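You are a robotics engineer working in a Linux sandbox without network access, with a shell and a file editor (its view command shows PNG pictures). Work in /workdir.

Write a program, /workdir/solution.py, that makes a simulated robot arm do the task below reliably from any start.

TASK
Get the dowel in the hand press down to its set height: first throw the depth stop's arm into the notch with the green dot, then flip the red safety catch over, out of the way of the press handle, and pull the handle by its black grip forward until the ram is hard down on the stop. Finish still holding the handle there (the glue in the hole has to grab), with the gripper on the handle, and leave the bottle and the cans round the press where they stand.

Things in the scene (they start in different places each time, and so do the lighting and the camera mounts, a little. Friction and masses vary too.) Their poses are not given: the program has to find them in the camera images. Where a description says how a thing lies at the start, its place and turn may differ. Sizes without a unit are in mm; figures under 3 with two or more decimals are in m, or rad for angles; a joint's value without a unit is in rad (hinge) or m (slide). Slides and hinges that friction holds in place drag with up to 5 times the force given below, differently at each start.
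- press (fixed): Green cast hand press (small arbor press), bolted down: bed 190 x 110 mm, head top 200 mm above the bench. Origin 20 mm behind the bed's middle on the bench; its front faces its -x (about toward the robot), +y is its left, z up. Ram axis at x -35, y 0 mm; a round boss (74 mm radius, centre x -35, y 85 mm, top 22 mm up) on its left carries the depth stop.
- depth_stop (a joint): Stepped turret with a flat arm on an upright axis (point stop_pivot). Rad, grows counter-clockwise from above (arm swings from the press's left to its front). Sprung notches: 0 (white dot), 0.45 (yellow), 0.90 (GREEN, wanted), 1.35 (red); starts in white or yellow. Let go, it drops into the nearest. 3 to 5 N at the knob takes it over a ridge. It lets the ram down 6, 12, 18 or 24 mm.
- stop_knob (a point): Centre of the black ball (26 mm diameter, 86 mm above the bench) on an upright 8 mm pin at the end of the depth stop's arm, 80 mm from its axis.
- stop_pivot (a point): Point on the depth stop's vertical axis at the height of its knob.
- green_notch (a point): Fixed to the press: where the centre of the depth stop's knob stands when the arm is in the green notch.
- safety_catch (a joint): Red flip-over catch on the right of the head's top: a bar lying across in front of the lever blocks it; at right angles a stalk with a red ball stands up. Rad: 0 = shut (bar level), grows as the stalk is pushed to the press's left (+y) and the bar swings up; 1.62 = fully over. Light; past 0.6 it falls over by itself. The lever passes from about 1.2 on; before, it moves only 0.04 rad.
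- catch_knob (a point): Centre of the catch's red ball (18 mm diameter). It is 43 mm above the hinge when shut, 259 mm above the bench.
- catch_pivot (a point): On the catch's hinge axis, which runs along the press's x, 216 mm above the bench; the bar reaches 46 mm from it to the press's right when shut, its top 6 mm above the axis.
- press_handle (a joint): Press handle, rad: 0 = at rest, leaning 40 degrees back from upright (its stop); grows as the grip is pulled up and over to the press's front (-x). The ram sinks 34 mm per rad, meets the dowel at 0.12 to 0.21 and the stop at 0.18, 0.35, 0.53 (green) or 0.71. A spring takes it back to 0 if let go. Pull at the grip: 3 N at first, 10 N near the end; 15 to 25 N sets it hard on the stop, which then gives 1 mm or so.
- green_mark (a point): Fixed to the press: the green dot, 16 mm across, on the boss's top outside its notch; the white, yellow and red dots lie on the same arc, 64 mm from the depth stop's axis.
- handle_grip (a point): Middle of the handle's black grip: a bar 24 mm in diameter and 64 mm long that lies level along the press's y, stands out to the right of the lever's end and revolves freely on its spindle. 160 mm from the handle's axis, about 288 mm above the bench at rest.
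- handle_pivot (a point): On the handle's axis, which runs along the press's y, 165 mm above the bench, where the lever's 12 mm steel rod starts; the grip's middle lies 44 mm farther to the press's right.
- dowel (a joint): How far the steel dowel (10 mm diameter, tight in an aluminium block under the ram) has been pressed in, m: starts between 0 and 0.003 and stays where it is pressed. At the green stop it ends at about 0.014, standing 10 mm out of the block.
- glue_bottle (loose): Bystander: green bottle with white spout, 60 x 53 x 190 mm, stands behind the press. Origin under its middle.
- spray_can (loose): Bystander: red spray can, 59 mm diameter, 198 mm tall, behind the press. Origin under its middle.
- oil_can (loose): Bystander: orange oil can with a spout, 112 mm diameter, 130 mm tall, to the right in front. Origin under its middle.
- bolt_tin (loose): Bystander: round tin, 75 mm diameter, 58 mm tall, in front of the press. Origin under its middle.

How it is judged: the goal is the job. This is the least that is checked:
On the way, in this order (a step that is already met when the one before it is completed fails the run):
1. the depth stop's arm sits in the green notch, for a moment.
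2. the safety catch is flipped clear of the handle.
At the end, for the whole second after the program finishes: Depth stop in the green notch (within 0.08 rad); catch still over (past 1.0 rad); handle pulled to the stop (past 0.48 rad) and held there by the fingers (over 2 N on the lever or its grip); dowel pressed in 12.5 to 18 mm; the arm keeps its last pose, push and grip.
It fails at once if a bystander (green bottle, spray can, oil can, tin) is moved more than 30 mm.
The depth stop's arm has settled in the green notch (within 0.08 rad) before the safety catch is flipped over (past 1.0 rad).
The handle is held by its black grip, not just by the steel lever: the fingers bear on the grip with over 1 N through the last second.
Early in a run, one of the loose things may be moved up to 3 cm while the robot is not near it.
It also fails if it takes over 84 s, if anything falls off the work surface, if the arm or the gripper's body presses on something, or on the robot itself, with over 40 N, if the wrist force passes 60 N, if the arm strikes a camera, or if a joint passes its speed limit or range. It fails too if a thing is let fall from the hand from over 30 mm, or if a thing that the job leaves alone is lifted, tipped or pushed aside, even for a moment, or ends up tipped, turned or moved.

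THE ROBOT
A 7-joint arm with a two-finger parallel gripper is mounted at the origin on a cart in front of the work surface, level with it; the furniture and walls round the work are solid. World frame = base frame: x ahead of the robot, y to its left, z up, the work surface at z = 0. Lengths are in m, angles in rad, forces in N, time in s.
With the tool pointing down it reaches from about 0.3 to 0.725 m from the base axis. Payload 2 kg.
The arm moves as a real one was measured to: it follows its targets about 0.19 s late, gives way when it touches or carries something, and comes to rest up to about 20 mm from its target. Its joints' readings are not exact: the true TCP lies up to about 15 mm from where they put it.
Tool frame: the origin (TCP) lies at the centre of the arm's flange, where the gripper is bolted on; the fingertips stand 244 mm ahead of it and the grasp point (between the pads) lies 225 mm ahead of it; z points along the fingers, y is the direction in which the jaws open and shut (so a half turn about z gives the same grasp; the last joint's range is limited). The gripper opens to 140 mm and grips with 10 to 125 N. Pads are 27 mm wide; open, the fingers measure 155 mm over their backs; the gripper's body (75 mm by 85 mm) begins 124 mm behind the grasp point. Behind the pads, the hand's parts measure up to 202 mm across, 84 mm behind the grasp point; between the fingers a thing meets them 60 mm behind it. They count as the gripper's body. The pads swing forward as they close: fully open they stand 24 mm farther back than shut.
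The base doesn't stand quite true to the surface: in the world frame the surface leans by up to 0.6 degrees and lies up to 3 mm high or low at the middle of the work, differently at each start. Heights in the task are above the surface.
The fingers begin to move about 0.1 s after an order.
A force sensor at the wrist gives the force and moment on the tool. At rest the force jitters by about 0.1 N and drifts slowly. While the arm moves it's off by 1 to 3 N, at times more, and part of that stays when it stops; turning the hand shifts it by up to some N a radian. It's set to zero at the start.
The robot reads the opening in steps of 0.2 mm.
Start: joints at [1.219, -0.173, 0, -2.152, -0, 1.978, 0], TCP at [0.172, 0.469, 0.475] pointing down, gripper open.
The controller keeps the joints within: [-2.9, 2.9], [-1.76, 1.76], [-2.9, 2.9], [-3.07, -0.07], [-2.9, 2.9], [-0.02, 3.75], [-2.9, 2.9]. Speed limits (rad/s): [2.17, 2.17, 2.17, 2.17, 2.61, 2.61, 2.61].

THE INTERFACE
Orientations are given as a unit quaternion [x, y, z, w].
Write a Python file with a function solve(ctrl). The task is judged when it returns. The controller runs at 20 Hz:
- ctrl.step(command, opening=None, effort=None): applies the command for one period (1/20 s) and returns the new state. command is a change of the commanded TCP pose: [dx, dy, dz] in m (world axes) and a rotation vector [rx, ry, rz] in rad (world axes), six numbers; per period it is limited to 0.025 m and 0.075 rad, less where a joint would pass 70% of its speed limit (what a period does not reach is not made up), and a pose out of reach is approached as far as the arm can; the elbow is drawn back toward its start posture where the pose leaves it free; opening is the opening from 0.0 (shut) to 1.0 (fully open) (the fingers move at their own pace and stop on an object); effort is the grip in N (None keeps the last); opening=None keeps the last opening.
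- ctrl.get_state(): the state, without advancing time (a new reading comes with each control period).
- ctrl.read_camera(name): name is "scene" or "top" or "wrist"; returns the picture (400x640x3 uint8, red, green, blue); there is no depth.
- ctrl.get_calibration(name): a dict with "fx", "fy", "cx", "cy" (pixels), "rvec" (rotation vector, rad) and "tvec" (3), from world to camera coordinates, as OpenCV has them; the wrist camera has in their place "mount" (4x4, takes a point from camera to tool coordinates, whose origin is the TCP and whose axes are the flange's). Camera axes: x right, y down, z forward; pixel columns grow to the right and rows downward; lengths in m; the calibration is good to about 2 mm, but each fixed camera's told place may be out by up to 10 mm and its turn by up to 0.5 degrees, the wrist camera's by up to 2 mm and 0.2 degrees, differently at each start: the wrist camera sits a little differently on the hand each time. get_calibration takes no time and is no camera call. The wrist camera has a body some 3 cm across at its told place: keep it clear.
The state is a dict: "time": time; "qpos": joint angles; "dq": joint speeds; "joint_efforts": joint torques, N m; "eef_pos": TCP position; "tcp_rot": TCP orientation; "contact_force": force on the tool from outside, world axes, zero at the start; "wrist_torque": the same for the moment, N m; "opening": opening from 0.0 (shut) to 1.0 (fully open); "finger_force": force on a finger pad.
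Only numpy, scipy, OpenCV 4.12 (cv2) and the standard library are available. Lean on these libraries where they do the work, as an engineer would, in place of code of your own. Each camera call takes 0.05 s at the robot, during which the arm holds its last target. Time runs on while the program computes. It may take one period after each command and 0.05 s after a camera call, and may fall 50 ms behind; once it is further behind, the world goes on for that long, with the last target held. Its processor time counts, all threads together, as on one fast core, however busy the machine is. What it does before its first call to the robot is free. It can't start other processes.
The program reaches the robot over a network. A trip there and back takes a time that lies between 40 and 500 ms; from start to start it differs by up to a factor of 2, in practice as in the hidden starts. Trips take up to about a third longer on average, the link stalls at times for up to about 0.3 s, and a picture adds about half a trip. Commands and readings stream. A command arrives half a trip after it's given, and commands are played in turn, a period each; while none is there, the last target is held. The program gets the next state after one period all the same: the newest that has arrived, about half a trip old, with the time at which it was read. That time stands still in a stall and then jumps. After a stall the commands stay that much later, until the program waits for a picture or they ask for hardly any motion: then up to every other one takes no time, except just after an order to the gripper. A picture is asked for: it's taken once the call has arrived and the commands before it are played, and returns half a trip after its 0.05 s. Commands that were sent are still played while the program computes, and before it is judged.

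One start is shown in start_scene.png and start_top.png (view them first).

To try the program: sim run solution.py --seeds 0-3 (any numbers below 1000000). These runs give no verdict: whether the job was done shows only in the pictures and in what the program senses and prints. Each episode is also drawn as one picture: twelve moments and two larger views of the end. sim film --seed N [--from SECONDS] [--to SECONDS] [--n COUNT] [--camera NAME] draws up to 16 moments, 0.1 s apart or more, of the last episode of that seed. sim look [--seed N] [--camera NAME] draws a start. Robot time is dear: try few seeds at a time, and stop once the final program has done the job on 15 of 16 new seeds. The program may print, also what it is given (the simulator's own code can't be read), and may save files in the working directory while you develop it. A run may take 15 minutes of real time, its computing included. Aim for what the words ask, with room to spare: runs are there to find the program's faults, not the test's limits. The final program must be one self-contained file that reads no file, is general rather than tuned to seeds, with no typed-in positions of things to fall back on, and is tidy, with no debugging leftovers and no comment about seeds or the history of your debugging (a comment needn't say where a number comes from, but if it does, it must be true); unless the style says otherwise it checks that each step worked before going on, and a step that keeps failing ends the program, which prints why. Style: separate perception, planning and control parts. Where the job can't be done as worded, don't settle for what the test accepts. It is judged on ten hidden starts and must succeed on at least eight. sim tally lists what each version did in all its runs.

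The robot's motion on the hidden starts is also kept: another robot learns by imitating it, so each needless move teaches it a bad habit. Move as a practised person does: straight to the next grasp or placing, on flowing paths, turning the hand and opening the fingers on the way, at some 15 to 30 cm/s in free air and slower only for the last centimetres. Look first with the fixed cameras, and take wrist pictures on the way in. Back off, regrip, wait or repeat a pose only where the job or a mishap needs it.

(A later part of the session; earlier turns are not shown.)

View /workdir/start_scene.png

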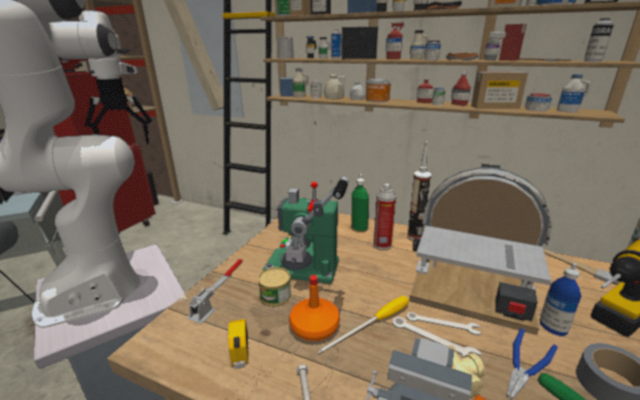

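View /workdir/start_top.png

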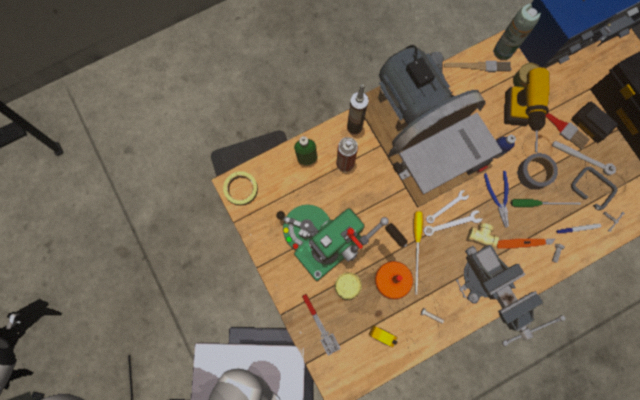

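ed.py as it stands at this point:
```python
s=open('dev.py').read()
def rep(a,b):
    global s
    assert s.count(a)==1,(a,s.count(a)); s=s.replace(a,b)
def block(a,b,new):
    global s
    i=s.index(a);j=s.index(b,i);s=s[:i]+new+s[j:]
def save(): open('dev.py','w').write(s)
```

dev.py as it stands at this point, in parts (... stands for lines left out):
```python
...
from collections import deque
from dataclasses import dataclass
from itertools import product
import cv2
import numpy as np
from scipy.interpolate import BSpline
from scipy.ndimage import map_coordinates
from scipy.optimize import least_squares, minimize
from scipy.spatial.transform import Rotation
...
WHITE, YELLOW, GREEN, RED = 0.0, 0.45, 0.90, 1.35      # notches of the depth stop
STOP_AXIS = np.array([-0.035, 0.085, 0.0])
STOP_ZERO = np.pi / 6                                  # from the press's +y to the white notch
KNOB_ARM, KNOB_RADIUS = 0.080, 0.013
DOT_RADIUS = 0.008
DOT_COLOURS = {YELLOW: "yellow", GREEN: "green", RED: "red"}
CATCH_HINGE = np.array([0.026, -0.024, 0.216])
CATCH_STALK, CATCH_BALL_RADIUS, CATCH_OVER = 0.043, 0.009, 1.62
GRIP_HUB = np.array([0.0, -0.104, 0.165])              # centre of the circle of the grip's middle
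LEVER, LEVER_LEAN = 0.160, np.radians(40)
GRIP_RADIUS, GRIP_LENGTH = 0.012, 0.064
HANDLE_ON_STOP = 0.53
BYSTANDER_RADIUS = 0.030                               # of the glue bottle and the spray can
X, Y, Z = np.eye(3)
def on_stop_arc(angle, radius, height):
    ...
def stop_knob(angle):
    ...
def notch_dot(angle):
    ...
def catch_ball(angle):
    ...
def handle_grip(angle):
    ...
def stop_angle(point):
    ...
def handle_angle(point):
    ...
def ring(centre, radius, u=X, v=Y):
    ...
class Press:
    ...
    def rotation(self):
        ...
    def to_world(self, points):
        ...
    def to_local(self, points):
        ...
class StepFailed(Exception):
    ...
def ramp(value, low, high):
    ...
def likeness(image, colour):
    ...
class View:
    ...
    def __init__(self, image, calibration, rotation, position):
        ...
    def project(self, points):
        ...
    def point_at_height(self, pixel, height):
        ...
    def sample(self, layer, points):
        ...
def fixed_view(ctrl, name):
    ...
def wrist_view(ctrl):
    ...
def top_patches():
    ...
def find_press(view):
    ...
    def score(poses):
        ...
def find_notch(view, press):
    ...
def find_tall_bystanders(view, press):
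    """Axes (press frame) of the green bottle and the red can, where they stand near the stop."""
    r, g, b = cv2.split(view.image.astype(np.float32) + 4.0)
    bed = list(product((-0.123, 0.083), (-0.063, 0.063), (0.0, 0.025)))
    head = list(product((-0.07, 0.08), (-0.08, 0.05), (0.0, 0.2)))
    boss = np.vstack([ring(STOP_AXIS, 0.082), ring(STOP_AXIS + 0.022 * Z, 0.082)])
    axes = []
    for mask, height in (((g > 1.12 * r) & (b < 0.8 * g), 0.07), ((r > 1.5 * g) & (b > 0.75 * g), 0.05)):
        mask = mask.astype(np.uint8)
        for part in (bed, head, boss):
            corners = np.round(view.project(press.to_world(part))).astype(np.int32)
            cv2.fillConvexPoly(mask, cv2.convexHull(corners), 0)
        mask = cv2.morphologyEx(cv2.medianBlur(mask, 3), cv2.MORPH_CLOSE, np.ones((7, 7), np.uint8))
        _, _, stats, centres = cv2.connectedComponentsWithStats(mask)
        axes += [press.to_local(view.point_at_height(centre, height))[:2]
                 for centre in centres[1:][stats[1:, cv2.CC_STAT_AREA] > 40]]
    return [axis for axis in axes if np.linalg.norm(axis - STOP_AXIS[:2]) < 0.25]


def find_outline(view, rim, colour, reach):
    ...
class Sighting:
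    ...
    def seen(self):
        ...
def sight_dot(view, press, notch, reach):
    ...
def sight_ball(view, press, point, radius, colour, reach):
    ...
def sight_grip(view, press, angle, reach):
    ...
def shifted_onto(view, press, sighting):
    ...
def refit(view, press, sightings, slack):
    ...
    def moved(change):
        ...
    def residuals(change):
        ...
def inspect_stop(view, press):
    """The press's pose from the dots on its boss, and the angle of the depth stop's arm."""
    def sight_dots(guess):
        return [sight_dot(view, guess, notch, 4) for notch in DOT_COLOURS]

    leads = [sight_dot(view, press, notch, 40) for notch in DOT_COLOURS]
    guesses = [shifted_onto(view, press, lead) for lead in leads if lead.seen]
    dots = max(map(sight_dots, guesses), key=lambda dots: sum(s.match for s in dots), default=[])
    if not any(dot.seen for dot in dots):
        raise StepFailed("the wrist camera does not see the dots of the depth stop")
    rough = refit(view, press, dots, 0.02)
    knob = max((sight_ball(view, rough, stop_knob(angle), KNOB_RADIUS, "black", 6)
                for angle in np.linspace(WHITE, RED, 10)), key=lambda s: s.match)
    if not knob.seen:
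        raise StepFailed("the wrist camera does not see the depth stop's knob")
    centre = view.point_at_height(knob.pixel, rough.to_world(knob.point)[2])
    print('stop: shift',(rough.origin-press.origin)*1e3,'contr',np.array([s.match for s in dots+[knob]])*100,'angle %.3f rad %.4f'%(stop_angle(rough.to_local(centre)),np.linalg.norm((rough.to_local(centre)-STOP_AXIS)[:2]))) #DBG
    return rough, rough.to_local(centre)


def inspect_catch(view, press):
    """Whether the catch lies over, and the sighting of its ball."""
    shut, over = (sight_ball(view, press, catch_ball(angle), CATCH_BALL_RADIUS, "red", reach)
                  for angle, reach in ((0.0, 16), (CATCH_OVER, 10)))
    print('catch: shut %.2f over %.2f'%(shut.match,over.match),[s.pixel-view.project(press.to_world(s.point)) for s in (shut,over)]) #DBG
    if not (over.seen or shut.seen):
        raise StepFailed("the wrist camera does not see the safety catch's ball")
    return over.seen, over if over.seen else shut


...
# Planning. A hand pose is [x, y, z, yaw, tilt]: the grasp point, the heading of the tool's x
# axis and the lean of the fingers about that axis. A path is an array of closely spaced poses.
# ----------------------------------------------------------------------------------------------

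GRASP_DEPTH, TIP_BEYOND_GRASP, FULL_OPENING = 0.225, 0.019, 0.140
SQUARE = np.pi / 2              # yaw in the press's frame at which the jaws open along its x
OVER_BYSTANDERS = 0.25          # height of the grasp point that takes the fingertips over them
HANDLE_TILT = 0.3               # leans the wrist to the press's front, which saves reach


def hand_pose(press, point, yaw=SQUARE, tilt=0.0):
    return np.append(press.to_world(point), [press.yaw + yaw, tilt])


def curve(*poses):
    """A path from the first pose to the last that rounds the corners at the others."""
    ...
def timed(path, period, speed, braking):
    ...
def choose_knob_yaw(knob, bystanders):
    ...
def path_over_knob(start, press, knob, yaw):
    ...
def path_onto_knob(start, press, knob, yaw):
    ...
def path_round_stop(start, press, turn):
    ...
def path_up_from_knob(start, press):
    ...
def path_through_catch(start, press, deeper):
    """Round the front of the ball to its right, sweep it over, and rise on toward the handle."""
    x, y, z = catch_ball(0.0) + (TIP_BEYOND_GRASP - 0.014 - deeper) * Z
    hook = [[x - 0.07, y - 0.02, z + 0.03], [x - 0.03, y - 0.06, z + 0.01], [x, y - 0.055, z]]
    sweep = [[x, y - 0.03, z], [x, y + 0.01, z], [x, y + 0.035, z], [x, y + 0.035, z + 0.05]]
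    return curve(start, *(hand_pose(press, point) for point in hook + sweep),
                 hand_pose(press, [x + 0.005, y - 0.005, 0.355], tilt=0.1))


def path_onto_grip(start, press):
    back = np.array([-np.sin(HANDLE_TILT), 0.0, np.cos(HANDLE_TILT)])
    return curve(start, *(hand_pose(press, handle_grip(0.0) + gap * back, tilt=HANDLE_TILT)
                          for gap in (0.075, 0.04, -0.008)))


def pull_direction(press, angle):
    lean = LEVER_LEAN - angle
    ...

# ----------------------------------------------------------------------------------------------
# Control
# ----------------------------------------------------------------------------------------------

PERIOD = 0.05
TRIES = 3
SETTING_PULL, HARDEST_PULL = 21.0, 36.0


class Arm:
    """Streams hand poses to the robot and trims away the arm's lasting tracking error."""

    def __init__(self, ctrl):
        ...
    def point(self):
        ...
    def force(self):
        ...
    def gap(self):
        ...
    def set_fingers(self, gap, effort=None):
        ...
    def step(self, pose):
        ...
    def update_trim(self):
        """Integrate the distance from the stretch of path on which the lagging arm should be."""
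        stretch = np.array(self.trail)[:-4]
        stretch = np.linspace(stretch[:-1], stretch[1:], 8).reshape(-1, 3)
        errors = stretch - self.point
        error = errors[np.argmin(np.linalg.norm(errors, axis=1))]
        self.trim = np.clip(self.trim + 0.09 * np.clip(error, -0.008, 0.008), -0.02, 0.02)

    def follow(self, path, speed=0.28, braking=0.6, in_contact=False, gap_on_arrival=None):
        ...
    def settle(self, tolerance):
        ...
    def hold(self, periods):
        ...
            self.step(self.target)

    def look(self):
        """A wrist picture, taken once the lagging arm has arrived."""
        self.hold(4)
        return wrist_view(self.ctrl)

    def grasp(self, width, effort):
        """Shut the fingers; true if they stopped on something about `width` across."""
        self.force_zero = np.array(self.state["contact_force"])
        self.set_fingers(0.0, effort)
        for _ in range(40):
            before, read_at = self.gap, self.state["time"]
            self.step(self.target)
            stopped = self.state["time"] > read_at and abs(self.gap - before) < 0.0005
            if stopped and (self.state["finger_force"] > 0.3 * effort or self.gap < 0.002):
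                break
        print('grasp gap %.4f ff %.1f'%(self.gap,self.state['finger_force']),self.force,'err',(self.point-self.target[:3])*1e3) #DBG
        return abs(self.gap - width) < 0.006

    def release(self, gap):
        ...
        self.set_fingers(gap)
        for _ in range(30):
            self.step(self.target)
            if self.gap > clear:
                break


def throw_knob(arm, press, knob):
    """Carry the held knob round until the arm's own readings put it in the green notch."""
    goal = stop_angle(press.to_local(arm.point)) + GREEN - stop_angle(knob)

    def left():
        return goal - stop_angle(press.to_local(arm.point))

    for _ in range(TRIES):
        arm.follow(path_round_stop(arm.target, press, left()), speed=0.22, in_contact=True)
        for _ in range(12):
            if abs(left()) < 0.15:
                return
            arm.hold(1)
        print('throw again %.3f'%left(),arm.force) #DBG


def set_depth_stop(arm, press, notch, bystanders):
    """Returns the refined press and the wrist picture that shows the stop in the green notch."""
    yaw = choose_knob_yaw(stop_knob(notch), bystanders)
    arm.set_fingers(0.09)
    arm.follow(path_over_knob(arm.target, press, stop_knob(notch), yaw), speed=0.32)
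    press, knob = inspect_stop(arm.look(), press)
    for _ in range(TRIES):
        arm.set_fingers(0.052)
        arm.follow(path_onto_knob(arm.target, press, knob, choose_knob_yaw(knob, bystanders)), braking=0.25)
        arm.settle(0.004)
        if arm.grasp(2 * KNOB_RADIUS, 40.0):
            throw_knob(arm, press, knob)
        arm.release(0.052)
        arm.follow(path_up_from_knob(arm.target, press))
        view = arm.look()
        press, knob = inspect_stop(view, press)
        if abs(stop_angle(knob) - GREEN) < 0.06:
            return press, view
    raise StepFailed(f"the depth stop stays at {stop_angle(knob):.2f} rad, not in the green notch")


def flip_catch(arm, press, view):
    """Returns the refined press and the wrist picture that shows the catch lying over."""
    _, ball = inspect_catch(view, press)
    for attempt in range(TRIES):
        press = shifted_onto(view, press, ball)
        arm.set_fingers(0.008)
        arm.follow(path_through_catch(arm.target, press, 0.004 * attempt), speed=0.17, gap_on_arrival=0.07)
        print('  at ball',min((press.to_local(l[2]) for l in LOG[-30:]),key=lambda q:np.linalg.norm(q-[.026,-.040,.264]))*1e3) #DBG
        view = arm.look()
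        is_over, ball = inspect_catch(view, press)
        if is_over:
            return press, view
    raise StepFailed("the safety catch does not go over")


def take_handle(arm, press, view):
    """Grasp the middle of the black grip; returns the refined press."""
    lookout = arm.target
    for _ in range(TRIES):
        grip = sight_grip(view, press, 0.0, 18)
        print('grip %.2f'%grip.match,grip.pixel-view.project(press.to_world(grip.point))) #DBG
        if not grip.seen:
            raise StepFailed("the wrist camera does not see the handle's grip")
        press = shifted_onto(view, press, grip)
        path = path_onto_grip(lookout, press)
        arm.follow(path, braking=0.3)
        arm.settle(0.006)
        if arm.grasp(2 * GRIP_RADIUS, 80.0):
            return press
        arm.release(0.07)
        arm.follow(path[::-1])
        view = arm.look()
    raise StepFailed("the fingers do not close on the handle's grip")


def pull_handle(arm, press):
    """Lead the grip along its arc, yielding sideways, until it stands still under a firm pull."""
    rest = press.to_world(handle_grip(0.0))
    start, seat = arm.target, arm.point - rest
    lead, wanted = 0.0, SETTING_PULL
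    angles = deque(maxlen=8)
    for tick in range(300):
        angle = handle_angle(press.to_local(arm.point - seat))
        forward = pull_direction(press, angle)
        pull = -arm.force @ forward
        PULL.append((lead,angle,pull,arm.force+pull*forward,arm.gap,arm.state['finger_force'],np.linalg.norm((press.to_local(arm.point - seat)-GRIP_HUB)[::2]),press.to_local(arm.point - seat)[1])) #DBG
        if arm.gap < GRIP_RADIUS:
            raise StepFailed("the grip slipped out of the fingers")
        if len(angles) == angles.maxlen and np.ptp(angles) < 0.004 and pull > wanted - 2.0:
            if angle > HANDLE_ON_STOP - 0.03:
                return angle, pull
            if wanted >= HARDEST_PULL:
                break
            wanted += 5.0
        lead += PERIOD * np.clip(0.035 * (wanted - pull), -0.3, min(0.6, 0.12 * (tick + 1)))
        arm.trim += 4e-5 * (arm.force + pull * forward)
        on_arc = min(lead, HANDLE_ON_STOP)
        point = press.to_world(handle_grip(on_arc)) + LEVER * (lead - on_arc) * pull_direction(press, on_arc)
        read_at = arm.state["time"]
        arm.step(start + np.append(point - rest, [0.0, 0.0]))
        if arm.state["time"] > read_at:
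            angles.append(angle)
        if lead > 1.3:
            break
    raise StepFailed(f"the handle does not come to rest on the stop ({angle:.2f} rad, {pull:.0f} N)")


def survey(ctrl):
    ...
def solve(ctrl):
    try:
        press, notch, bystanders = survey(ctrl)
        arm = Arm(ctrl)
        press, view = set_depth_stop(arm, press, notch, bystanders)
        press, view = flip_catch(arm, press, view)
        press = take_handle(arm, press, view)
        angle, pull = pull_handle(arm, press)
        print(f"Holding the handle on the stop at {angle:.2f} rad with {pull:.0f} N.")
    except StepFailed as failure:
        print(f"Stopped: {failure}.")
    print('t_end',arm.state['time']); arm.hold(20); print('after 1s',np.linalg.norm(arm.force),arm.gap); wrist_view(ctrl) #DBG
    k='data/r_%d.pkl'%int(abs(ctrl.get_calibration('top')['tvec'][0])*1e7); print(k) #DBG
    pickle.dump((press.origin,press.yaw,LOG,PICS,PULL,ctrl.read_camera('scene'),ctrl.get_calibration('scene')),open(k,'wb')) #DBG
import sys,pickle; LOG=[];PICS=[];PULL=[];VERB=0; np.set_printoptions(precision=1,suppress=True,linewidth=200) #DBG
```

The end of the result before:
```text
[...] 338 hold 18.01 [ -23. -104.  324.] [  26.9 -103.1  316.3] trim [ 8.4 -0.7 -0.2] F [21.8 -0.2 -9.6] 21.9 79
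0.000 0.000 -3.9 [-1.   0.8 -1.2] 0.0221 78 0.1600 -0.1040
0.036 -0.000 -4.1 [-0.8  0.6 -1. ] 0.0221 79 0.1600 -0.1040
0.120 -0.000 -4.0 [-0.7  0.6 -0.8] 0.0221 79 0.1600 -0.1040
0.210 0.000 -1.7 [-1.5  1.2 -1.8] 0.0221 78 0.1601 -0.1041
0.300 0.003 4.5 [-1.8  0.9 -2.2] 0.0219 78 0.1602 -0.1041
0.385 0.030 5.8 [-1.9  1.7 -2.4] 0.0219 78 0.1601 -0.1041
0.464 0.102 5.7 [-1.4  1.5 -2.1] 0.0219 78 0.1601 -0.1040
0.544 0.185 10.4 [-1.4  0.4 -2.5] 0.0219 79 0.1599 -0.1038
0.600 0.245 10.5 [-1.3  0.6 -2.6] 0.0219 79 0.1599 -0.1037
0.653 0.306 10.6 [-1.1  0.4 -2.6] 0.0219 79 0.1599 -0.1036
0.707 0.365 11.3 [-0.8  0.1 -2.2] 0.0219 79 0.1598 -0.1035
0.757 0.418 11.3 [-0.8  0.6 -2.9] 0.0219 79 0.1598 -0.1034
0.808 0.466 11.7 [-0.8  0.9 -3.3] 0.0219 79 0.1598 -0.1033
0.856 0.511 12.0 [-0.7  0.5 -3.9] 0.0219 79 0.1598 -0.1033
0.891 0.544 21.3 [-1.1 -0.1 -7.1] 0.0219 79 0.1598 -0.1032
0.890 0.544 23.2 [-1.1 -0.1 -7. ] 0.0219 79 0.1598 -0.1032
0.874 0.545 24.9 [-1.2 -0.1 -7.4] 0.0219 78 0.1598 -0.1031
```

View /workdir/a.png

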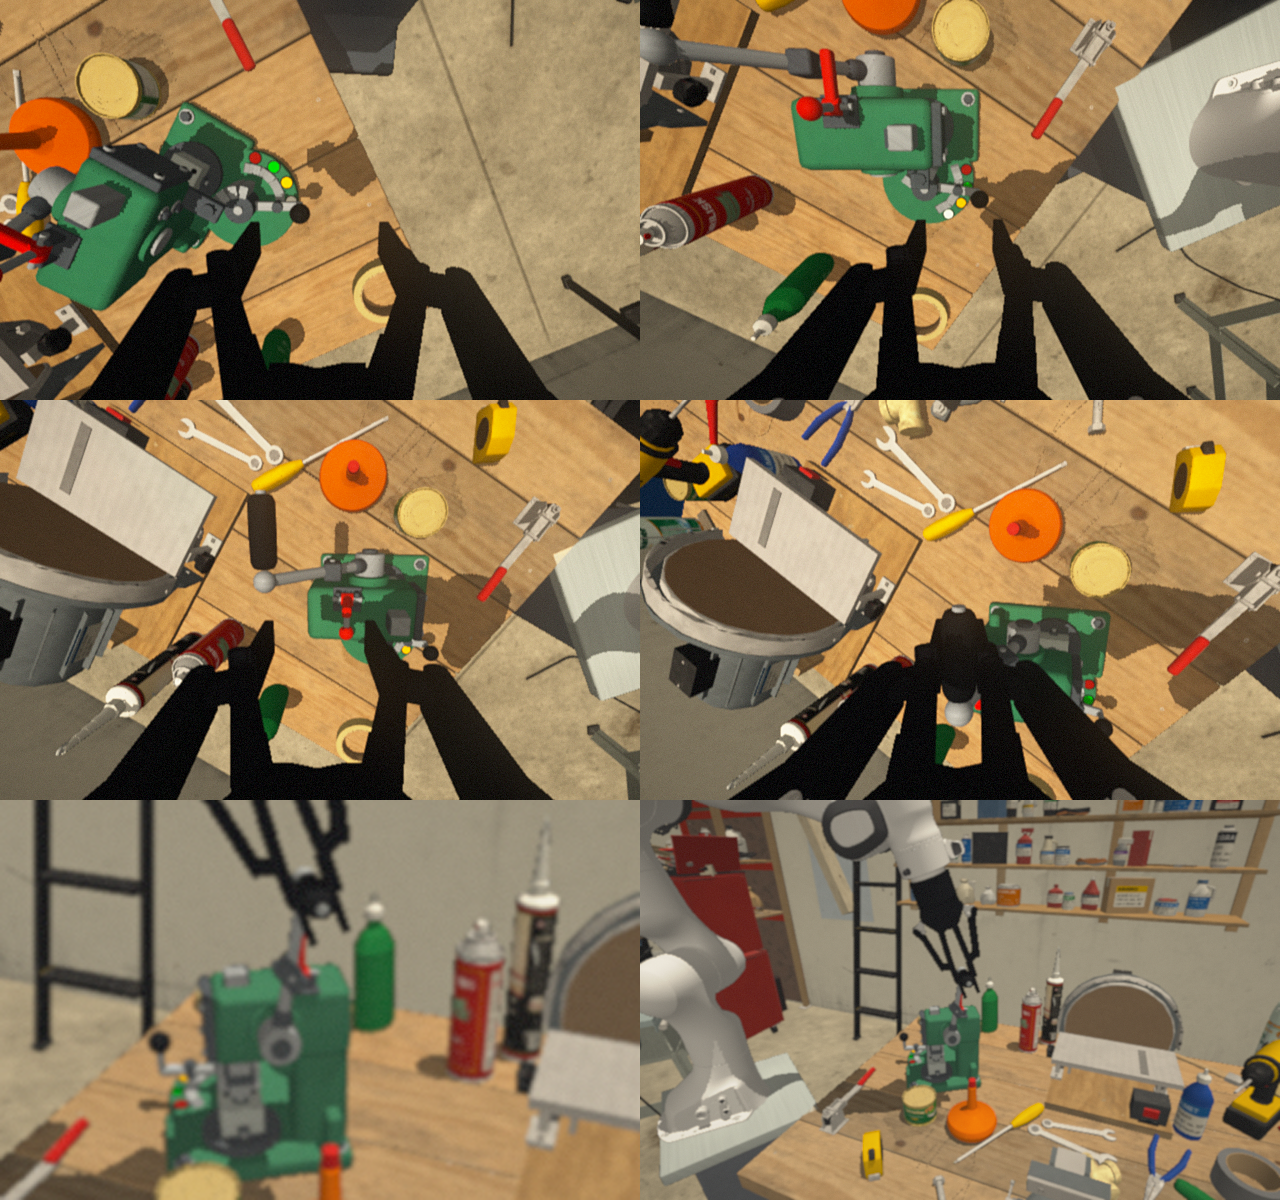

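```bash
cd /workdir; python3 - <<'E'
from ed import *
rep("= 21.0, 36.0","= 19.0, 36.0")
block("        if len(angles) == angles.maxlen","        arm.trim += 4e-5",'''        still = len(angles) == angles.maxlen and np.ptp(angles) < 0.004
        if angle < HANDLE_ON_STOP - 0.035:
            # Stay a little above the dowel's drag, whatever that is.
            wanted = np.clip(pull + 7.0, SETTING_PULL, HARDEST_PULL)
            if still and pull > HARDEST_PULL - 2.0:
                break
        elif still and wanted - 1.5 < pull < wanted + 4.0:
            return angle, pull
        lead += PERIOD * np.clip(0.04 * (wanted - pull), -0.3, min(0.8, 0.16 * (tick + 1)))
''')
rep("deque(maxlen=8)","deque(maxlen=6)")
rep('''    return curve(start, *(hand_pose(press, handle_grip(0.0) + gap * back, tilt=HANDLE_TILT)
                          for gap in (0.075, 0.04, -0.008)))''','''    aim = handle_grip(0.0) + 0.004 * X
    return curve(start, *(hand_pose(press, aim + gap * back, tilt=HANDLE_TILT)
                          for gap in (0.075, 0.04, -0.004)))''')
rep("def path_onto_grip(start, press):\n",'def path_onto_grip(start, press):\n    """Aims a little to the rear, so that the closing fingers leave the handle on its rest."""\n')
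rep("arm.settle(0.006)","arm.settle(0.009)")
rep("        self.trim = np.clip(self.trim + 0.09","        # The error is mostly joint friction, so it goes stale as the arm travels on.\n        self.trim *= np.exp(-np.abs(self.trail[-1] - self.trail[-2]) / 0.08)\n        self.trim = np.clip(self.trim + 0.09")
block("    if not (over.seen or","\n\n# ----",'''    if not over.seen and shut.match < 0.75:
        raise StepFailed("the wrist camera does not see the safety catch's ball")
    return over.seen, over if over.seen else shut
''')
rep("        print(f\"Holding","        print('  drag',max(r[2] for r in PULL if r[1]<.48).round(1),'radius %.4f'%PULL[-1][6],'settles',sum(l[0]=='settle' for l in LOG)) #DBG\n        print(f\"Holding")
save()
E
for s in 2 70 71 72; do sim run dev.py --seeds $s; done | tee out.txt
cat > ends.py <<'E'
import re,pickle,cv2,numpy as np
t=open('out.txt').read();rows=[]
for s,k in zip(re.findall(r'seed (\d+): ',t),re.findall(r'data/r_\d+.pkl',t)):
    o,y,log,pics,pull,sc,_=pickle.load(open(k,'rb'))
    r=np.hstack([cv2.resize(p[0],(480,300),interpolation=cv2.INTER_AREA) for p in (pics*3)[:3]]+[cv2.resize(sc[140:300,200:456],(480,300),interpolation=cv2.INTER_CUBIC)])
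    cv2.putText(r,s,(5,25),0,1,(255,255,255),2);rows.append(r)
cv2.imwrite('a.png',np.vstack(rows)[...,::-1])
E
python3 ends.py
```

View /workdir/a.png

```text
seed 2: ran (19.93 s)
  peaks (forces smoothed over 0.04 s; joint_speed as a share of its limit): {'wrist_N': 22.07, 'joint_speed': 0.47}
  printed:
    topscore 0.8942273259162903
    notch 0.8930852 0.0017415297 0.92871535
    byst [[-96.7 218.3]
     [-15.4 213.9]] turn 1.0 room 0.012
    stop: shift [ 0.5 -9.4  0.3] contr [100.  100.  100.   99.9] angle -0.015 rad 0.0800
    byst [[-96.7 218.3]
     [-15.4 213.9]] turn 1.0 room 0.012
    grasp gap 0.0237 ff 39.0 [-1.8  1.3  3.8] err [-1.6 -0.3 -0.5]
    stop: shift [-3.6 -5.5  0.1] contr [100.   62.3 100.   99.9] angle 0.887 rad 0.0808
    catch: shut 0.99 over 0.00 [array([  3.9, -10.1]), array([-0., -0.])]
      at ball [ 19.7 -36.7 260.9]
    catch: shut 0.63 over 0.94 [array([ 3.2, -9. ]), array([1.2, 0.2])]
    grip 0.95 [ 4.7 -2.9]
    grasp gap 0.0214 ff 81.7 [-3.3  3.6  1.5] err [-0.6 -0.4  0.5]
      drag 11.7 radius 0.1599 settles 15
    Holding the handle on the stop at 0.54 rad with 22 N.
    t_end 17.1583
    after 1s 21.5433669258851 0.021432
    data/r_1891758.pkl
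seed 2 drawn, picture: /workdir/pics/film_9_2.png
1 run
seed 70: ran (20.27 s)
  peaks (forces smoothed over 0.04 s; joint_speed as a share of its limit): {'wrist_N': 22.92, 'joint_speed': 0.35}
  printed:
    topscore 0.8454548120498657
    notch 0.083270326 0.7084633 0.38614258
    byst [[-110.1  198.1]
     [  27.3  205. ]] turn 0.6 room 0.018
    stop: shift [  8.4 -18.    0.1] contr [ 48.6 100.  100.   99.2] angle 0.449 rad 0.0803
    byst [[-110.1  198.1]
     [  27.3  205. ]] turn 0.6 room 0.018
    grasp gap 0.0235 ff 41.1 [-3.5  1.   5. ] err [ 0.9  4.3 -0.1]
    stop: shift [-3.2 -5.8  0.1] contr [100.   62.4 100.   99. ] angle 0.892 rad 0.0814
    catch: shut 0.97 over 0.00 [array([ 4.4, -7.8]), array([0., 0.])]
      at ball [ 19.5 -37.2 259.7]
    catch: shut 0.58 over 0.96 [array([ 4.6, -8.4]), array([2.6, 0.8])]
    grip 0.93 [ 5.8 -1.4]
    grasp gap 0.0217 ff 79.6 [-1.1  1.4  2.4] err [-0.3  0.9 -1.1]
      drag 11.8 radius 0.1594 settles 19
    Holding the handle on the stop at 0.54 rad with 21 N.
    t_end 17.25
    after 1s 22.487756455722728 0.021660000000000002
    data/r_1601163.pkl
seed 70 drawn, picture: /workdir/pics/film_10_70.png
1 run
seed 71: ran (19.37 s)
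  peaks (forces smoothed over 0.04 s; joint_speed as a share of its limit): {'wrist_N': 28.14, 'joint_speed': 0.4}
  printed:
    topscore 0.7016684412956238
    notch 0.65701795 0.033424757 0.9401664
    byst [[174.7 215.5]] turn 0.0 room 0.06
    stop: shift [ 20.  -10.9   0.2] contr [100.  100.  100.   99.8] angle 0.015 rad 0.0800
    byst [[174.7 215.5]] turn 0.0 room 0.06
    grasp gap 0.0233 ff 43.1 [-1.8  1.4  3.1] err [0.5 0.5 1.1]
    stop: shift [-5.3 -2.2 -0. ] contr [100.   63.9 100.   99.8] angle 0.902 rad 0.0816
    catch: shut 0.97 over 0.00 [array([ 5.8, -1.9]), array([0., 0.])]
      at ball [ 14.6 -38.9 261.4]
    catch: shut 0.62 over 0.95 [array([  2.3, -10.4]), array([ 0.9, -1.3])]
    grip 0.94 [ 3.2 -1.8]
    grasp gap 0.0214 ff 83.4 [-3.3  2.4  1.6] err [-3.9 -1.5  1.2]
      drag 11.2 radius 0.1586 settles 9
    Holding the handle on the stop at 0.55 rad with 23 N.
    t_end 16.425
    after 1s 20.201225265715763 0.021432
    data/r_2388829.pkl
seed 71 drawn, picture: /workdir/pics/film_11_71.png
1 run
seed 72: ran (19.17 s)
  peaks (forces smoothed over 0.04 s; joint_speed as a share of its limit): {'wrist_N': 22.13, 'joint_speed': 0.36}
  printed:
    topscore 0.8819157481193542
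    notch 0.011677593 0.78351945 0.39253446
    byst [[141.3  40.9]
     [103.3 113.7]] turn 0.0 room 0.06
    stop: shift [-2.6 -7.3 -0.2] contr [ 55.7 100.  100.   99.9] angle 0.434 rad 0.0811
    byst [[141.3  40.9]
     [103.3 113.7]] turn 0.0 room 0.06
    grasp gap 0.0235 ff 40.7 [-1.8 -0.1  3.6] err [-1.1 -0.5 -0. ]
    stop: shift [-3.2 -4.   0.2] contr [100.   76.7 100.   99.9] angle 0.891 rad 0.0811
    catch: shut 1.00 over 0.00 [array([ 1.2, -3. ]), array([ 0., -0.])]
      at ball [ 17.2 -35.8 261.1]
    catch: shut 0.62 over 0.99 [array([  6.6, -10.7]), array([ 4.3, -0.6])]
    grip 0.91 [ 7.3 -4.6]
    grasp gap 0.0219 ff 78.4 [-1.5 -0.2 -0.1] err [-0.8 -0.7  0.3]
      drag 11.8 radius 0.1592 settles 17
    Holding the handle on the stop at 0.54 rad with 21 N.
    t_end 16.2667
    after 1s 22.09421887255754 0.021888
    data/r_2322147.pkl
seed 72 drawn, picture: /workdir/pics/film_12_72.png
1 run
```

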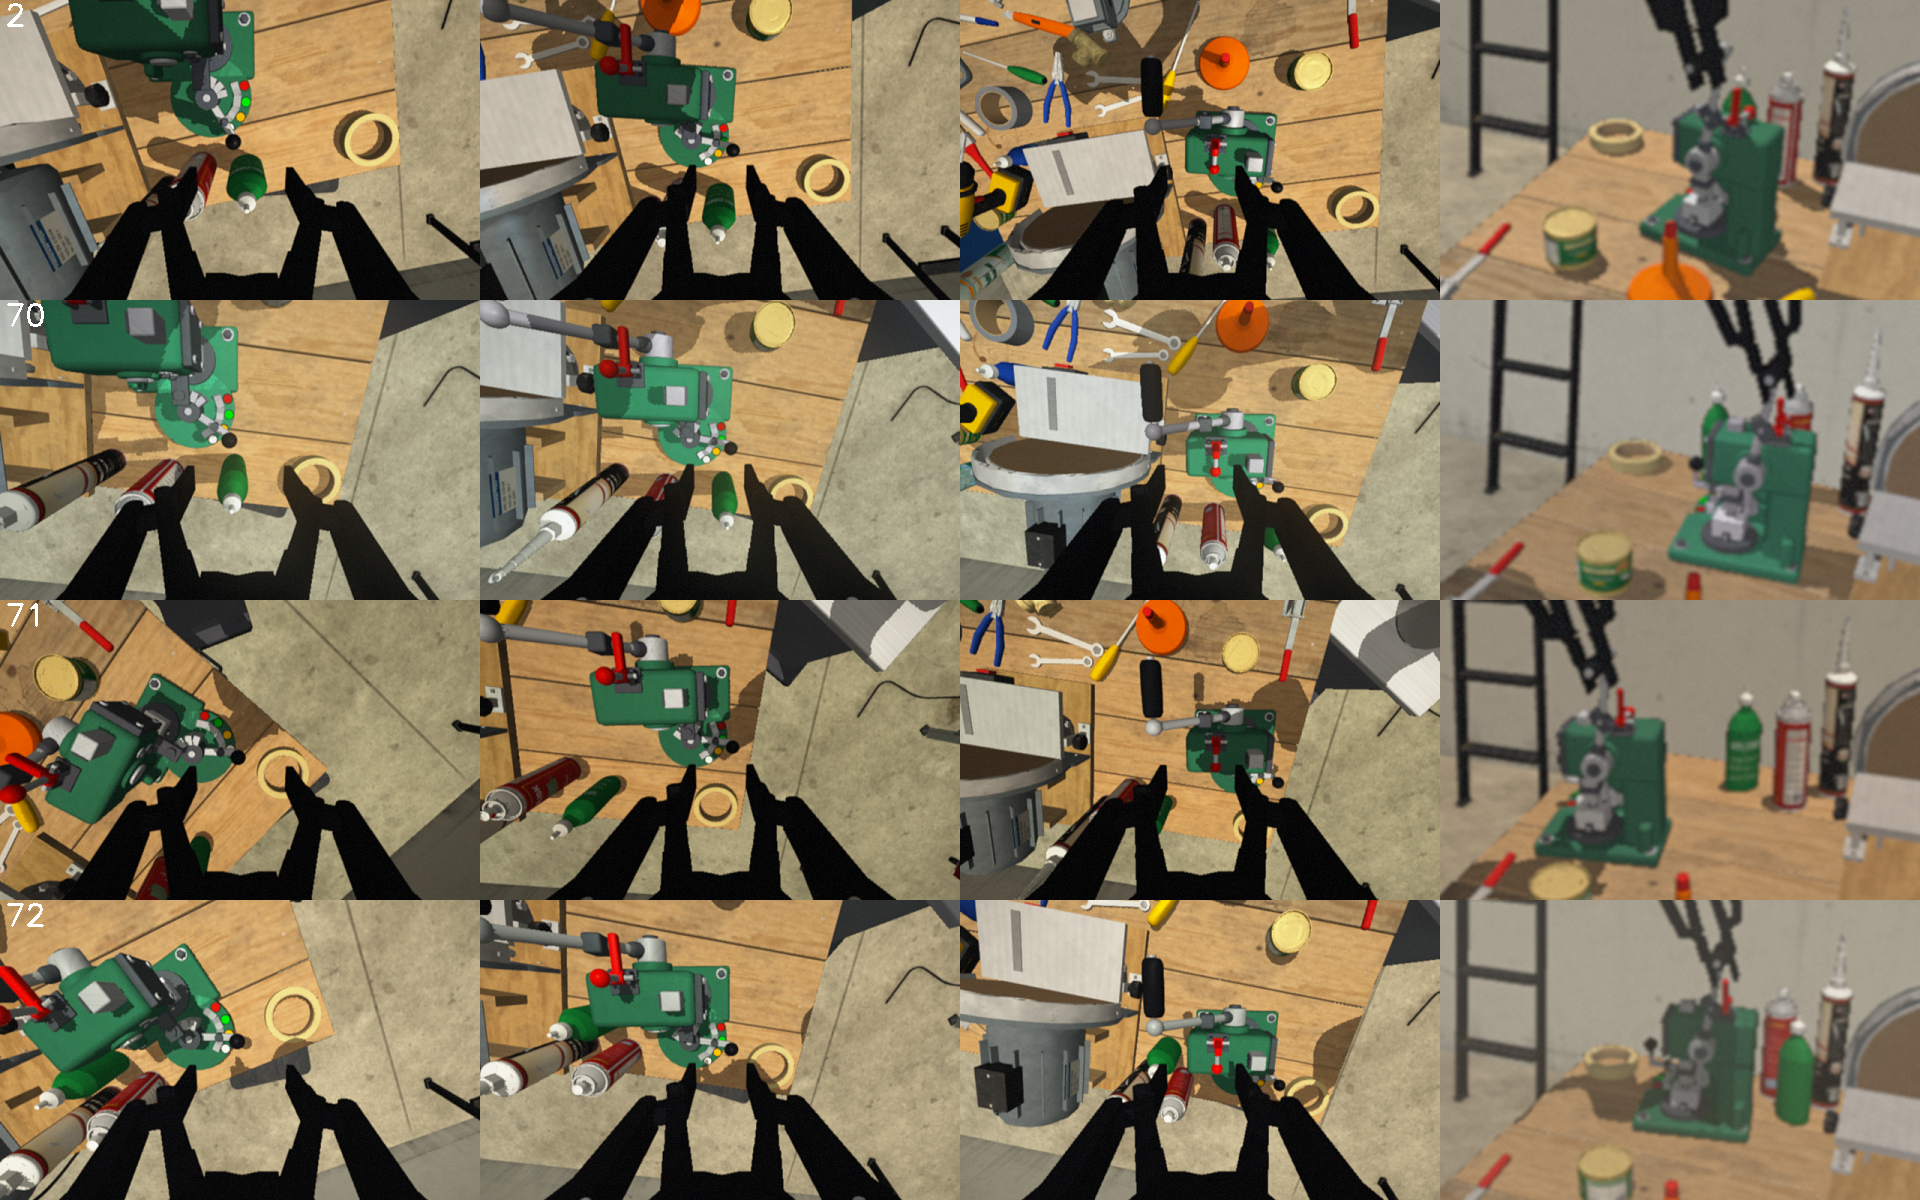

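```bash
cd /workdir; sim tally; cat > t6.py <<'E'
from dev import *
for k in sys.argv[1:]:
    o,y,log,pics,*_=pickle.load(open(k,'rb'));P=Press(o,y);v=View(*pics[2]);Ri=P.rotation.inv()
    g=sight_grip(v,P,0,18);c=sight_ball(v,P,catch_ball(1.62),.009,'red',12)
    dz=np.arange(-.03,.03,.001)
    e=[abs(np.linalg.norm(v.point_at_height(g.pixel,g.point[2]+d)-v.point_at_height(c.pixel,c.point[2]+d))-np.linalg.norm(g.point-c.point)) for d in dz]
    m=np.array([sight_grip(v,shifted_onto(v,Press(o+d*Z,y),g),0,4).match for d in dz]);w=np.maximum(m-m.max()+.03,0)
    print(k,'dz pair %.0f size %.0f'%(dz[np.argmin(e)]*1e3,1e3*(w@dz)/w.sum()))
    if len(sys.argv)<8:
      for i,(n,p,q,t,f,s) in enumerate(log):
        if n=='settle' and i%2:print('    ',i,Ri.apply(q-p[:3])*1e3,Ri.apply(t)*1e3)
E
python3 t6.py data/r_*
```

```bash
cd /workdir; p=$(sim film --seed 2 --from 3.5 --to 12.5 --n 16 --camera wrist | grep -o '/workdir.*png'); cp $p b.png
```

View /workdir/b.png

```text
version 1, probe.py: 4 runs, on seeds 0-3; peak wrist force 0 N, highest fall 0 mm, largest shift of a thing to be left alone 1 mm
version 2, exp.py: 2 runs, on seeds 0-1; peak wrist force 2 N, highest fall 0 mm, largest shift of a thing to be left alone 0 mm
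version 3, dev.py: 1 runs, on seeds 1; peak wrist force 12 N, highest fall 0 mm, largest shift of a thing to be left alone 0 mm
version 4, dev.py: 1 runs, on seeds 1; peak wrist force 26 N, highest fall 0 mm, largest shift of a thing to be left alone 0 mm
version 5, dev.py: 4 runs, on seeds 2,70-72; peak wrist force 28 N, highest fall 0 mm, largest shift of a thing to be left alone 1 mm
The program as it stands hasn't run.
data/r_1601163.pkl dz pair 2 size -11
     247 [-13.9  -2.3   7.6] [-5.7 -5.   2.3]
     249 [-13.6  -2.2   2.2] [-3.7 -4.7  2.9]
     251 [-13.   -2.1  -0.9] [-1.7 -4.4  3.6]
     253 [-12.6  -1.9  -1.4] [ 0.3 -4.1  4.2]
     255 [-12.4  -1.8  -1.4] [ 2.3 -3.8  4.5]
     257 [-12.3  -1.8  -1.4] [ 4.3 -3.5  4.7]
     259 [-12.   -1.9  -1.2] [ 6.3 -3.2  5. ]
     261 [-10.6  -1.7  -0.6] [ 8.4 -2.9  5.2]
     263 [-8.6 -1.4 -0.2] [10.2 -2.6  5.3]
data/r_1891758.pkl dz pair 2 size -8
     257 [-14.5  -3.3   3.7] [-2.6 -5.9  3. ]
     259 [-12.8  -3.9   0.3] [-0.9 -5.1  3.6]
     261 [-11.3  -4.3  -0.9] [ 0.9 -4.3  4.2]
     263 [-10.6  -4.7  -1.1] [ 2.7 -3.5  4.7]
     265 [-10.2  -4.9  -0.9] [ 4.5 -2.6  5. ]
     267 [-9.8 -4.9 -0.7] [ 6.3 -1.7  5.1]
     269 [-8.7 -4.4 -0.2] [ 8.1 -0.9  5.2]
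data/r_1979330.pkl dz pair 1 size -4
     83 [ 2.   0.1 16.2] [3.1 1.3 4.8]
     241 [-15.   -1.4  12.2] [-1.1  0.2  5. ]
     243 [-11.7   0.1   5.1] [0.5 0.2 5.6]
     245 [-9.3  1.1  1.3] [2.1 0.2 6.1]
     247 [-8.3  1.7 -0.1] [ 3.5 -0.1  6.5]
     249 [-7.9  1.9  0.1] [ 5.  -0.4  6.7]
     251 [-7.7  2.   0.2] [ 6.4 -0.7  6.7]
     253 [-7.4  2.   0.6] [ 7.7 -1.1  6.7]
     255 [-6.7  1.9  1.3] [ 9.1 -1.4  6.5]
     257 [-5.5  1.6  1.8] [10.2 -1.8  6.3]
data/r_2322147.pkl dz pair 3 size -6
     235 [-14.7  -1.4   5.3] [-4.4 -5.1  2.5]
     237 [-13.9  -1.5   0.6] [-2.3 -4.9  3.2]
     239 [-12.8  -1.8  -1.2] [-0.3 -4.7  3.9]
     241 [-12.1  -2.3  -1.5] [ 1.7 -4.5  4.5]
     243 [-11.7  -2.9  -1.4] [ 3.7 -4.3  4.8]
     245 [-11.4  -3.5  -1.3] [ 5.6 -4.   5.1]
     247 [-10.3  -3.7  -0.7] [ 7.4 -3.6  5.3]
     249 [-8.6 -3.5 -0.1] [ 9.  -3.1  5.4]
data/r_2388829.pkl dz pair -3 size -13
     241 [-14.6  -0.7   8. ] [-0.4 -5.1  3.2]
     243 [-12.2  -1.4   2.5] [ 1.6 -4.9  3.8]
     245 [-9.9 -2.   0. ] [ 3.4 -4.7  4.3]
     247 [-8.5 -2.6 -0.9] [ 5.  -4.3  4.8]
```

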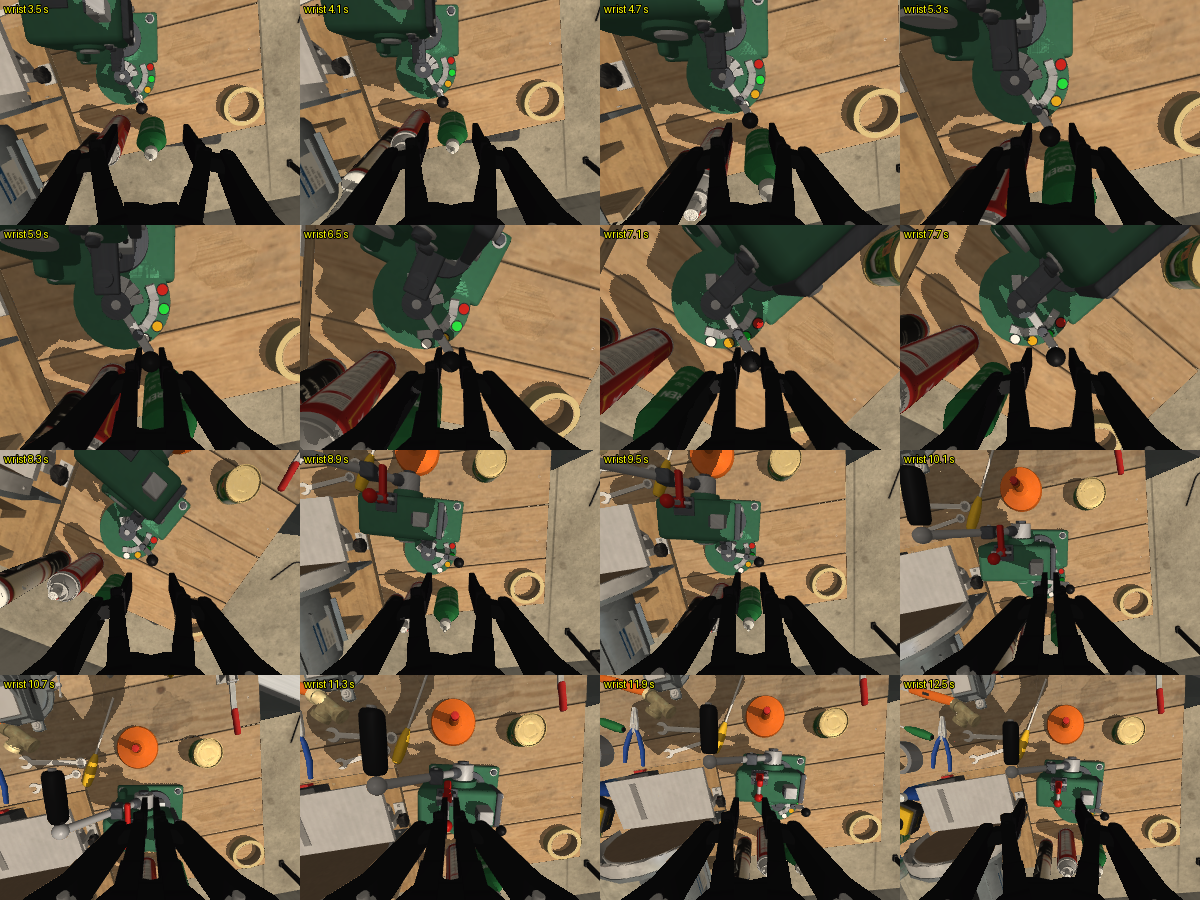

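```bash
cd /workdir; python3 - <<'E'
from ed import *
rep("which saves reach\n","which saves reach\nSHORTFALL = 0.007               # joint friction leaves the hand about this short of where it heads\n")
rep("catch_ball(0.0) + (TIP","catch_ball(0.0) + SHORTFALL * X + (TIP")
rep("+ 0.004 * X","+ (SHORTFALL + 0.006) * X")
rep("arm.settle(0.009)","arm.settle(0.017)")
rep("((0.0, 16), (CATCH_OVER, 10))","((0.0, 24), (CATCH_OVER, 11))")
rep("0.0, 18)","0.0, 22)")
rep("width) < 0.006","width) < 0.008")
rep("        lead += PERIOD * np.clip(0.04 * (wanted - pull), -0.3, min(0.8, 0.16 * (tick + 1)))",
"        top_speed = min(0.8, 0.16 * (tick + 1)) if angle < HANDLE_ON_STOP - 0.12 else 0.18\n        lead += PERIOD * np.clip(0.04 * (wanted - pull), -0.3, top_speed)")
rep("def throw_knob",'''def examine(arm, inspect, press):
    """A wrist picture and what `inspect` makes of it; a picture that fails is taken again."""
    for tries_left in reversed(range(TRIES)):
        view = arm.look()
        try:
            return view, inspect(view, press)
        except StepFailed:
            if not tries_left:
                raise


def throw_knob''')
rep("press, knob = inspect_stop(arm.look(), press)","_, (press, knob) = examine(arm, inspect_stop, press)")
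rep("view = arm.look()\n        press, knob = inspect_stop(view, press)","view, (press, knob) = examine(arm, inspect_stop, press)")
rep("view = arm.look()\n        is_over, ball = inspect_catch(view, press)\n        if is_over:\n",'view, (is_over, ball) = examine(arm, inspect_catch, press)\n        if is_over:\n            print(f"Safety catch seen lying over (try {attempt + 1}).")\n')
rep("    for _ in range(TRIES):\n        arm.set_fingers(0.052)\n        arm.follow(path_onto_knob(arm.target, press, knob, choose_knob_yaw(knob, bystanders)), braking=0.25)",
"    for attempt in range(TRIES):\n        yaw = choose_knob_yaw(knob, bystanders)\n        arm.set_fingers(KNOB_GAP)\n        arm.follow(path_onto_knob(arm.target, press, knob, yaw), braking=0.25)")
rep("GREEN) < 0.06:\n",'GREEN) < 0.06:\n            print(f"Depth stop seen at {stop_angle(knob):.2f} rad (try {attempt + 1}).")\n')
rep("release(0.052)","release(KNOB_GAP)");rep("release(0.07)","release(GRIP_GAP)");rep("arrival=0.07","arrival=GRIP_GAP")
rep("set_fingers(0.09)","set_fingers(LOOKING_GAP)");rep("set_fingers(0.008)","set_fingers(PUSHING_GAP)")
rep("TRIES = 3\n","TRIES = 3\nLOOKING_GAP, KNOB_GAP, PUSHING_GAP, GRIP_GAP = 0.090, 0.052, 0.008, 0.070\n")
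rep("        arm.follow(path_through_catch(arm.target, press, 0.004 * attempt), speed","        path = path_through_catch(arm.target, press, deeper=0.004 * attempt)\n        arm.follow(path, speed")
rep("and the angle of the depth stop's arm.","and the knob's centre in that frame.")
rep("    for mask, height in (((g > 1.12 * r) & (b < 0.8 * g), 0.07), ((r > 1.5 * g) & (b > 0.75 * g), 0.05)):","    for mask, height in ((bottle, 0.07), (can, 0.05)):")
rep("    bed = list(","    bottle, can = (g > 1.12 * r) & (b < 0.8 * g), (r > 1.5 * g) & (b > 0.75 * g)\n    bed = list(")
rep("def grasp(self, width, effort):\n        \"\"\"Shut the fingers;","def grasp(self, width, effort):\n        \"\"\"Zero the force and shut the fingers;")
save()
import ed
s=ed.s.replace('rough','fitted').replace('thfitted','through');open('dev.py','w').write(s)
s+='''
def _once(f,g):
    n=[0]
    def h(*a,**k):
        n[0]+=1
        return g(f,*a,**k) if n[0]==1 else f(*a,**k)
    return h
path_onto_knob=_once(path_onto_knob,lambda f,s,p,k,y:f(s,p,k+.05*Z,y))
path_through_catch=_once(path_through_catch,lambda f,s,p,deeper:f(s,p,-.04))
path_onto_grip=_once(path_onto_grip,lambda f,s,p:f(s,Press(p.origin+.055*Z,p.yaw)))
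'''
open('fault.py','w').write(s)
E
sim run fault.py --seeds 20; sim run dev.py --seeds 58; sim run dev.py --seeds 55
```

```text
seed 20: ran (29.02 s)
  peaks (forces smoothed over 0.04 s; joint_speed as a share of its limit): {'wrist_N': 22.83, 'joint_speed': 0.43}
  printed:
    topscore 0.8672453165054321
    notch 0.43635458 0.9672285 0.019439783
    byst [[  70.5  244.4]
     [ 152.2  199.5]
     [-106.  -140.7]] turn 0.0 room 0.06
    stop: shift [14.7 -1.2  0.2] contr [ 51.8 100.  100.   96.1] angle 0.449 rad 0.0804
    byst [[  70.5  244.4]
     [ 152.2  199.5]
     [-106.  -140.7]] turn 0.0 room 0.06
    grasp gap 0.0000 ff 0.0 [-0.1 -0.5  0.7] err [-0.3 -0.8  1.2]
    stop: shift [-3.1 -1.5 -0.2] contr [ 57.2 100.  100.   99. ] angle 0.475 rad 0.0819
    byst [[  70.5  244.4]
     [ 152.2  199.5]
     [-106.  -140.7]] turn 0.0 room 0.06
    grasp gap 0.0233 ff 43.5 [-1.8  0.6  4.7] err [0.5 3.  1.2]
    stop: shift [-0.6  0.3  0.2] contr [100.   57.9 100.   99. ] angle 0.896 rad 0.0821
    Depth stop seen at 0.90 rad (try 2).
    catch: shut 0.97 over 0.00 [array([ 4.6, -7.4]), array([-0.,  0.])]
      at ball [ 22.1 -38.2 301.5]
    catch: shut 0.91 over 0.00 [array([5. , 0.8]), array([0., 0.])]
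      at ball [ 23.8 -38.7 257. ]
    catch: shut 0.64 over 0.98 [array([-3.2, 23.9]), array([-3. , -0.1])]
    Safety catch seen lying over (try 2).
    grip 0.94 [-1.3 -4. ]
    grasp gap 0.0000 ff 0.0 [-0.3 -0.1 -0.1] err [-5.   4.5 -0.9]
    grip 0.94 [-1.9  2. ]
    grasp gap 0.0219 ff 78.6 [-0.7  2.7  2.1] err [-6.4 11.  -2. ]
      drag 11.5 radius 0.1590 settles 1
    Holding the handle on the stop at 0.54 rad with 22 N.
    t_end 26.175
    after 1s 21.776552926068838 0.021888
    data/r_2263760.pkl
seed 20 drawn, picture: /workdir/pics/film_13_20.png
1 run
seed 58: ran (18.67 s)
  peaks (forces smoothed over 0.04 s; joint_speed as a share of its limit): {'wrist_N': 23.76, 'joint_speed': 0.35}
  printed:
    topscore 0.8460479378700256
    notch 0.066997826 0.7296307 0.012595747
    byst [[ 77.7 305.5]] turn 0.0 room 0.06
    stop: shift [ 6.6 -3.   0.1] contr [ 53.9 100.  100.   97.9] angle 0.439 rad 0.0792
    byst [[ 77.7 305.5]] turn 0.0 room 0.06
    grasp gap 0.0233 ff 43.4 [-1.3  0.9  2.8] err [-0.1  2.8  1.6]
    stop: shift [-4.5 -3.1  0.1] contr [100.   63.7  99.9  99.1] angle 0.879 rad 0.0809
    Depth stop seen at 0.88 rad (try 1).
    catch: shut 1.00 over 0.00 [array([ 2.2, -5.4]), array([ 0., -0.])]
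      at ball [ 21.4 -41.3 261.4]
    catch: shut 0.59 over 0.96 [array([ 3.8, -9.4]), array([ 1.2, -0.7])]
    Safety catch seen lying over (try 1).
    grip 0.92 [ 5.7 -3.3]
    grasp gap 0.0217 ff 79.2 [-1.   3.2  0.9] err [-8.3  7.8 -1.9]
      drag 11.8 radius 0.1604 settles 2
    Holding the handle on the stop at 0.54 rad with 23 N.
    t_end 15.6667
    after 1s 21.702492004260236 0.021660000000000002
    data/r_2468056.pkl
seed 58 drawn, picture: /workdir/pics/film_14_58.png
1 run
seed 55: ran (18.38 s)
  peaks (forces smoothed over 0.04 s; joint_speed as a share of its limit): {'wrist_N': 21.54, 'joint_speed': 0.4}
  printed:
    topscore 0.9212197661399841
    notch 0.008319265 0.94932204 0.080641784
    byst [[128.5 132.2]
     [178.   41.4]] turn 0.0 room 0.06
    stop: shift [ 19.6 -11.8  -0.2] contr [ 64.3 100.  100.   99.9] angle 0.422 rad 0.0809
    byst [[128.5 132.2]
     [178.   41.4]] turn 0.0 room 0.06
    grasp gap 0.0233 ff 43.5 [-6.   3.2  7.2] err [-2.   3.2  1.9]
    stop: shift [-3.7 -2.1  0.1] contr [100.   73.5 100.   99.9] angle 0.890 rad 0.0813
    Depth stop seen at 0.89 rad (try 1).
    catch: shut 1.00 over 0.00 [array([-0.3, -1. ]), array([-0., -0.])]
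      at ball [ 28.3 -42.1 264.4]
    catch: shut 0.61 over 0.92 [array([ 5.2, -7.7]), array([3.9, 0.9])]
    Safety catch seen lying over (try 1).
    grip 0.94 [ 6.4 -1.5]
    grasp gap 0.0223 ff 78.9 [-2.5  0.8  1.5] err [-9.1  4.7 -5. ]
      drag 11.8 radius 0.1596 settles 2
    Holding the handle on the stop at 0.54 rad with 18 N.
    t_end 15.4167
    after 1s 21.57215550358932 0.022116
    data/r_1461678.pkl
seed 55 drawn, picture: /workdir/pics/film_15_55.png
1 run
```

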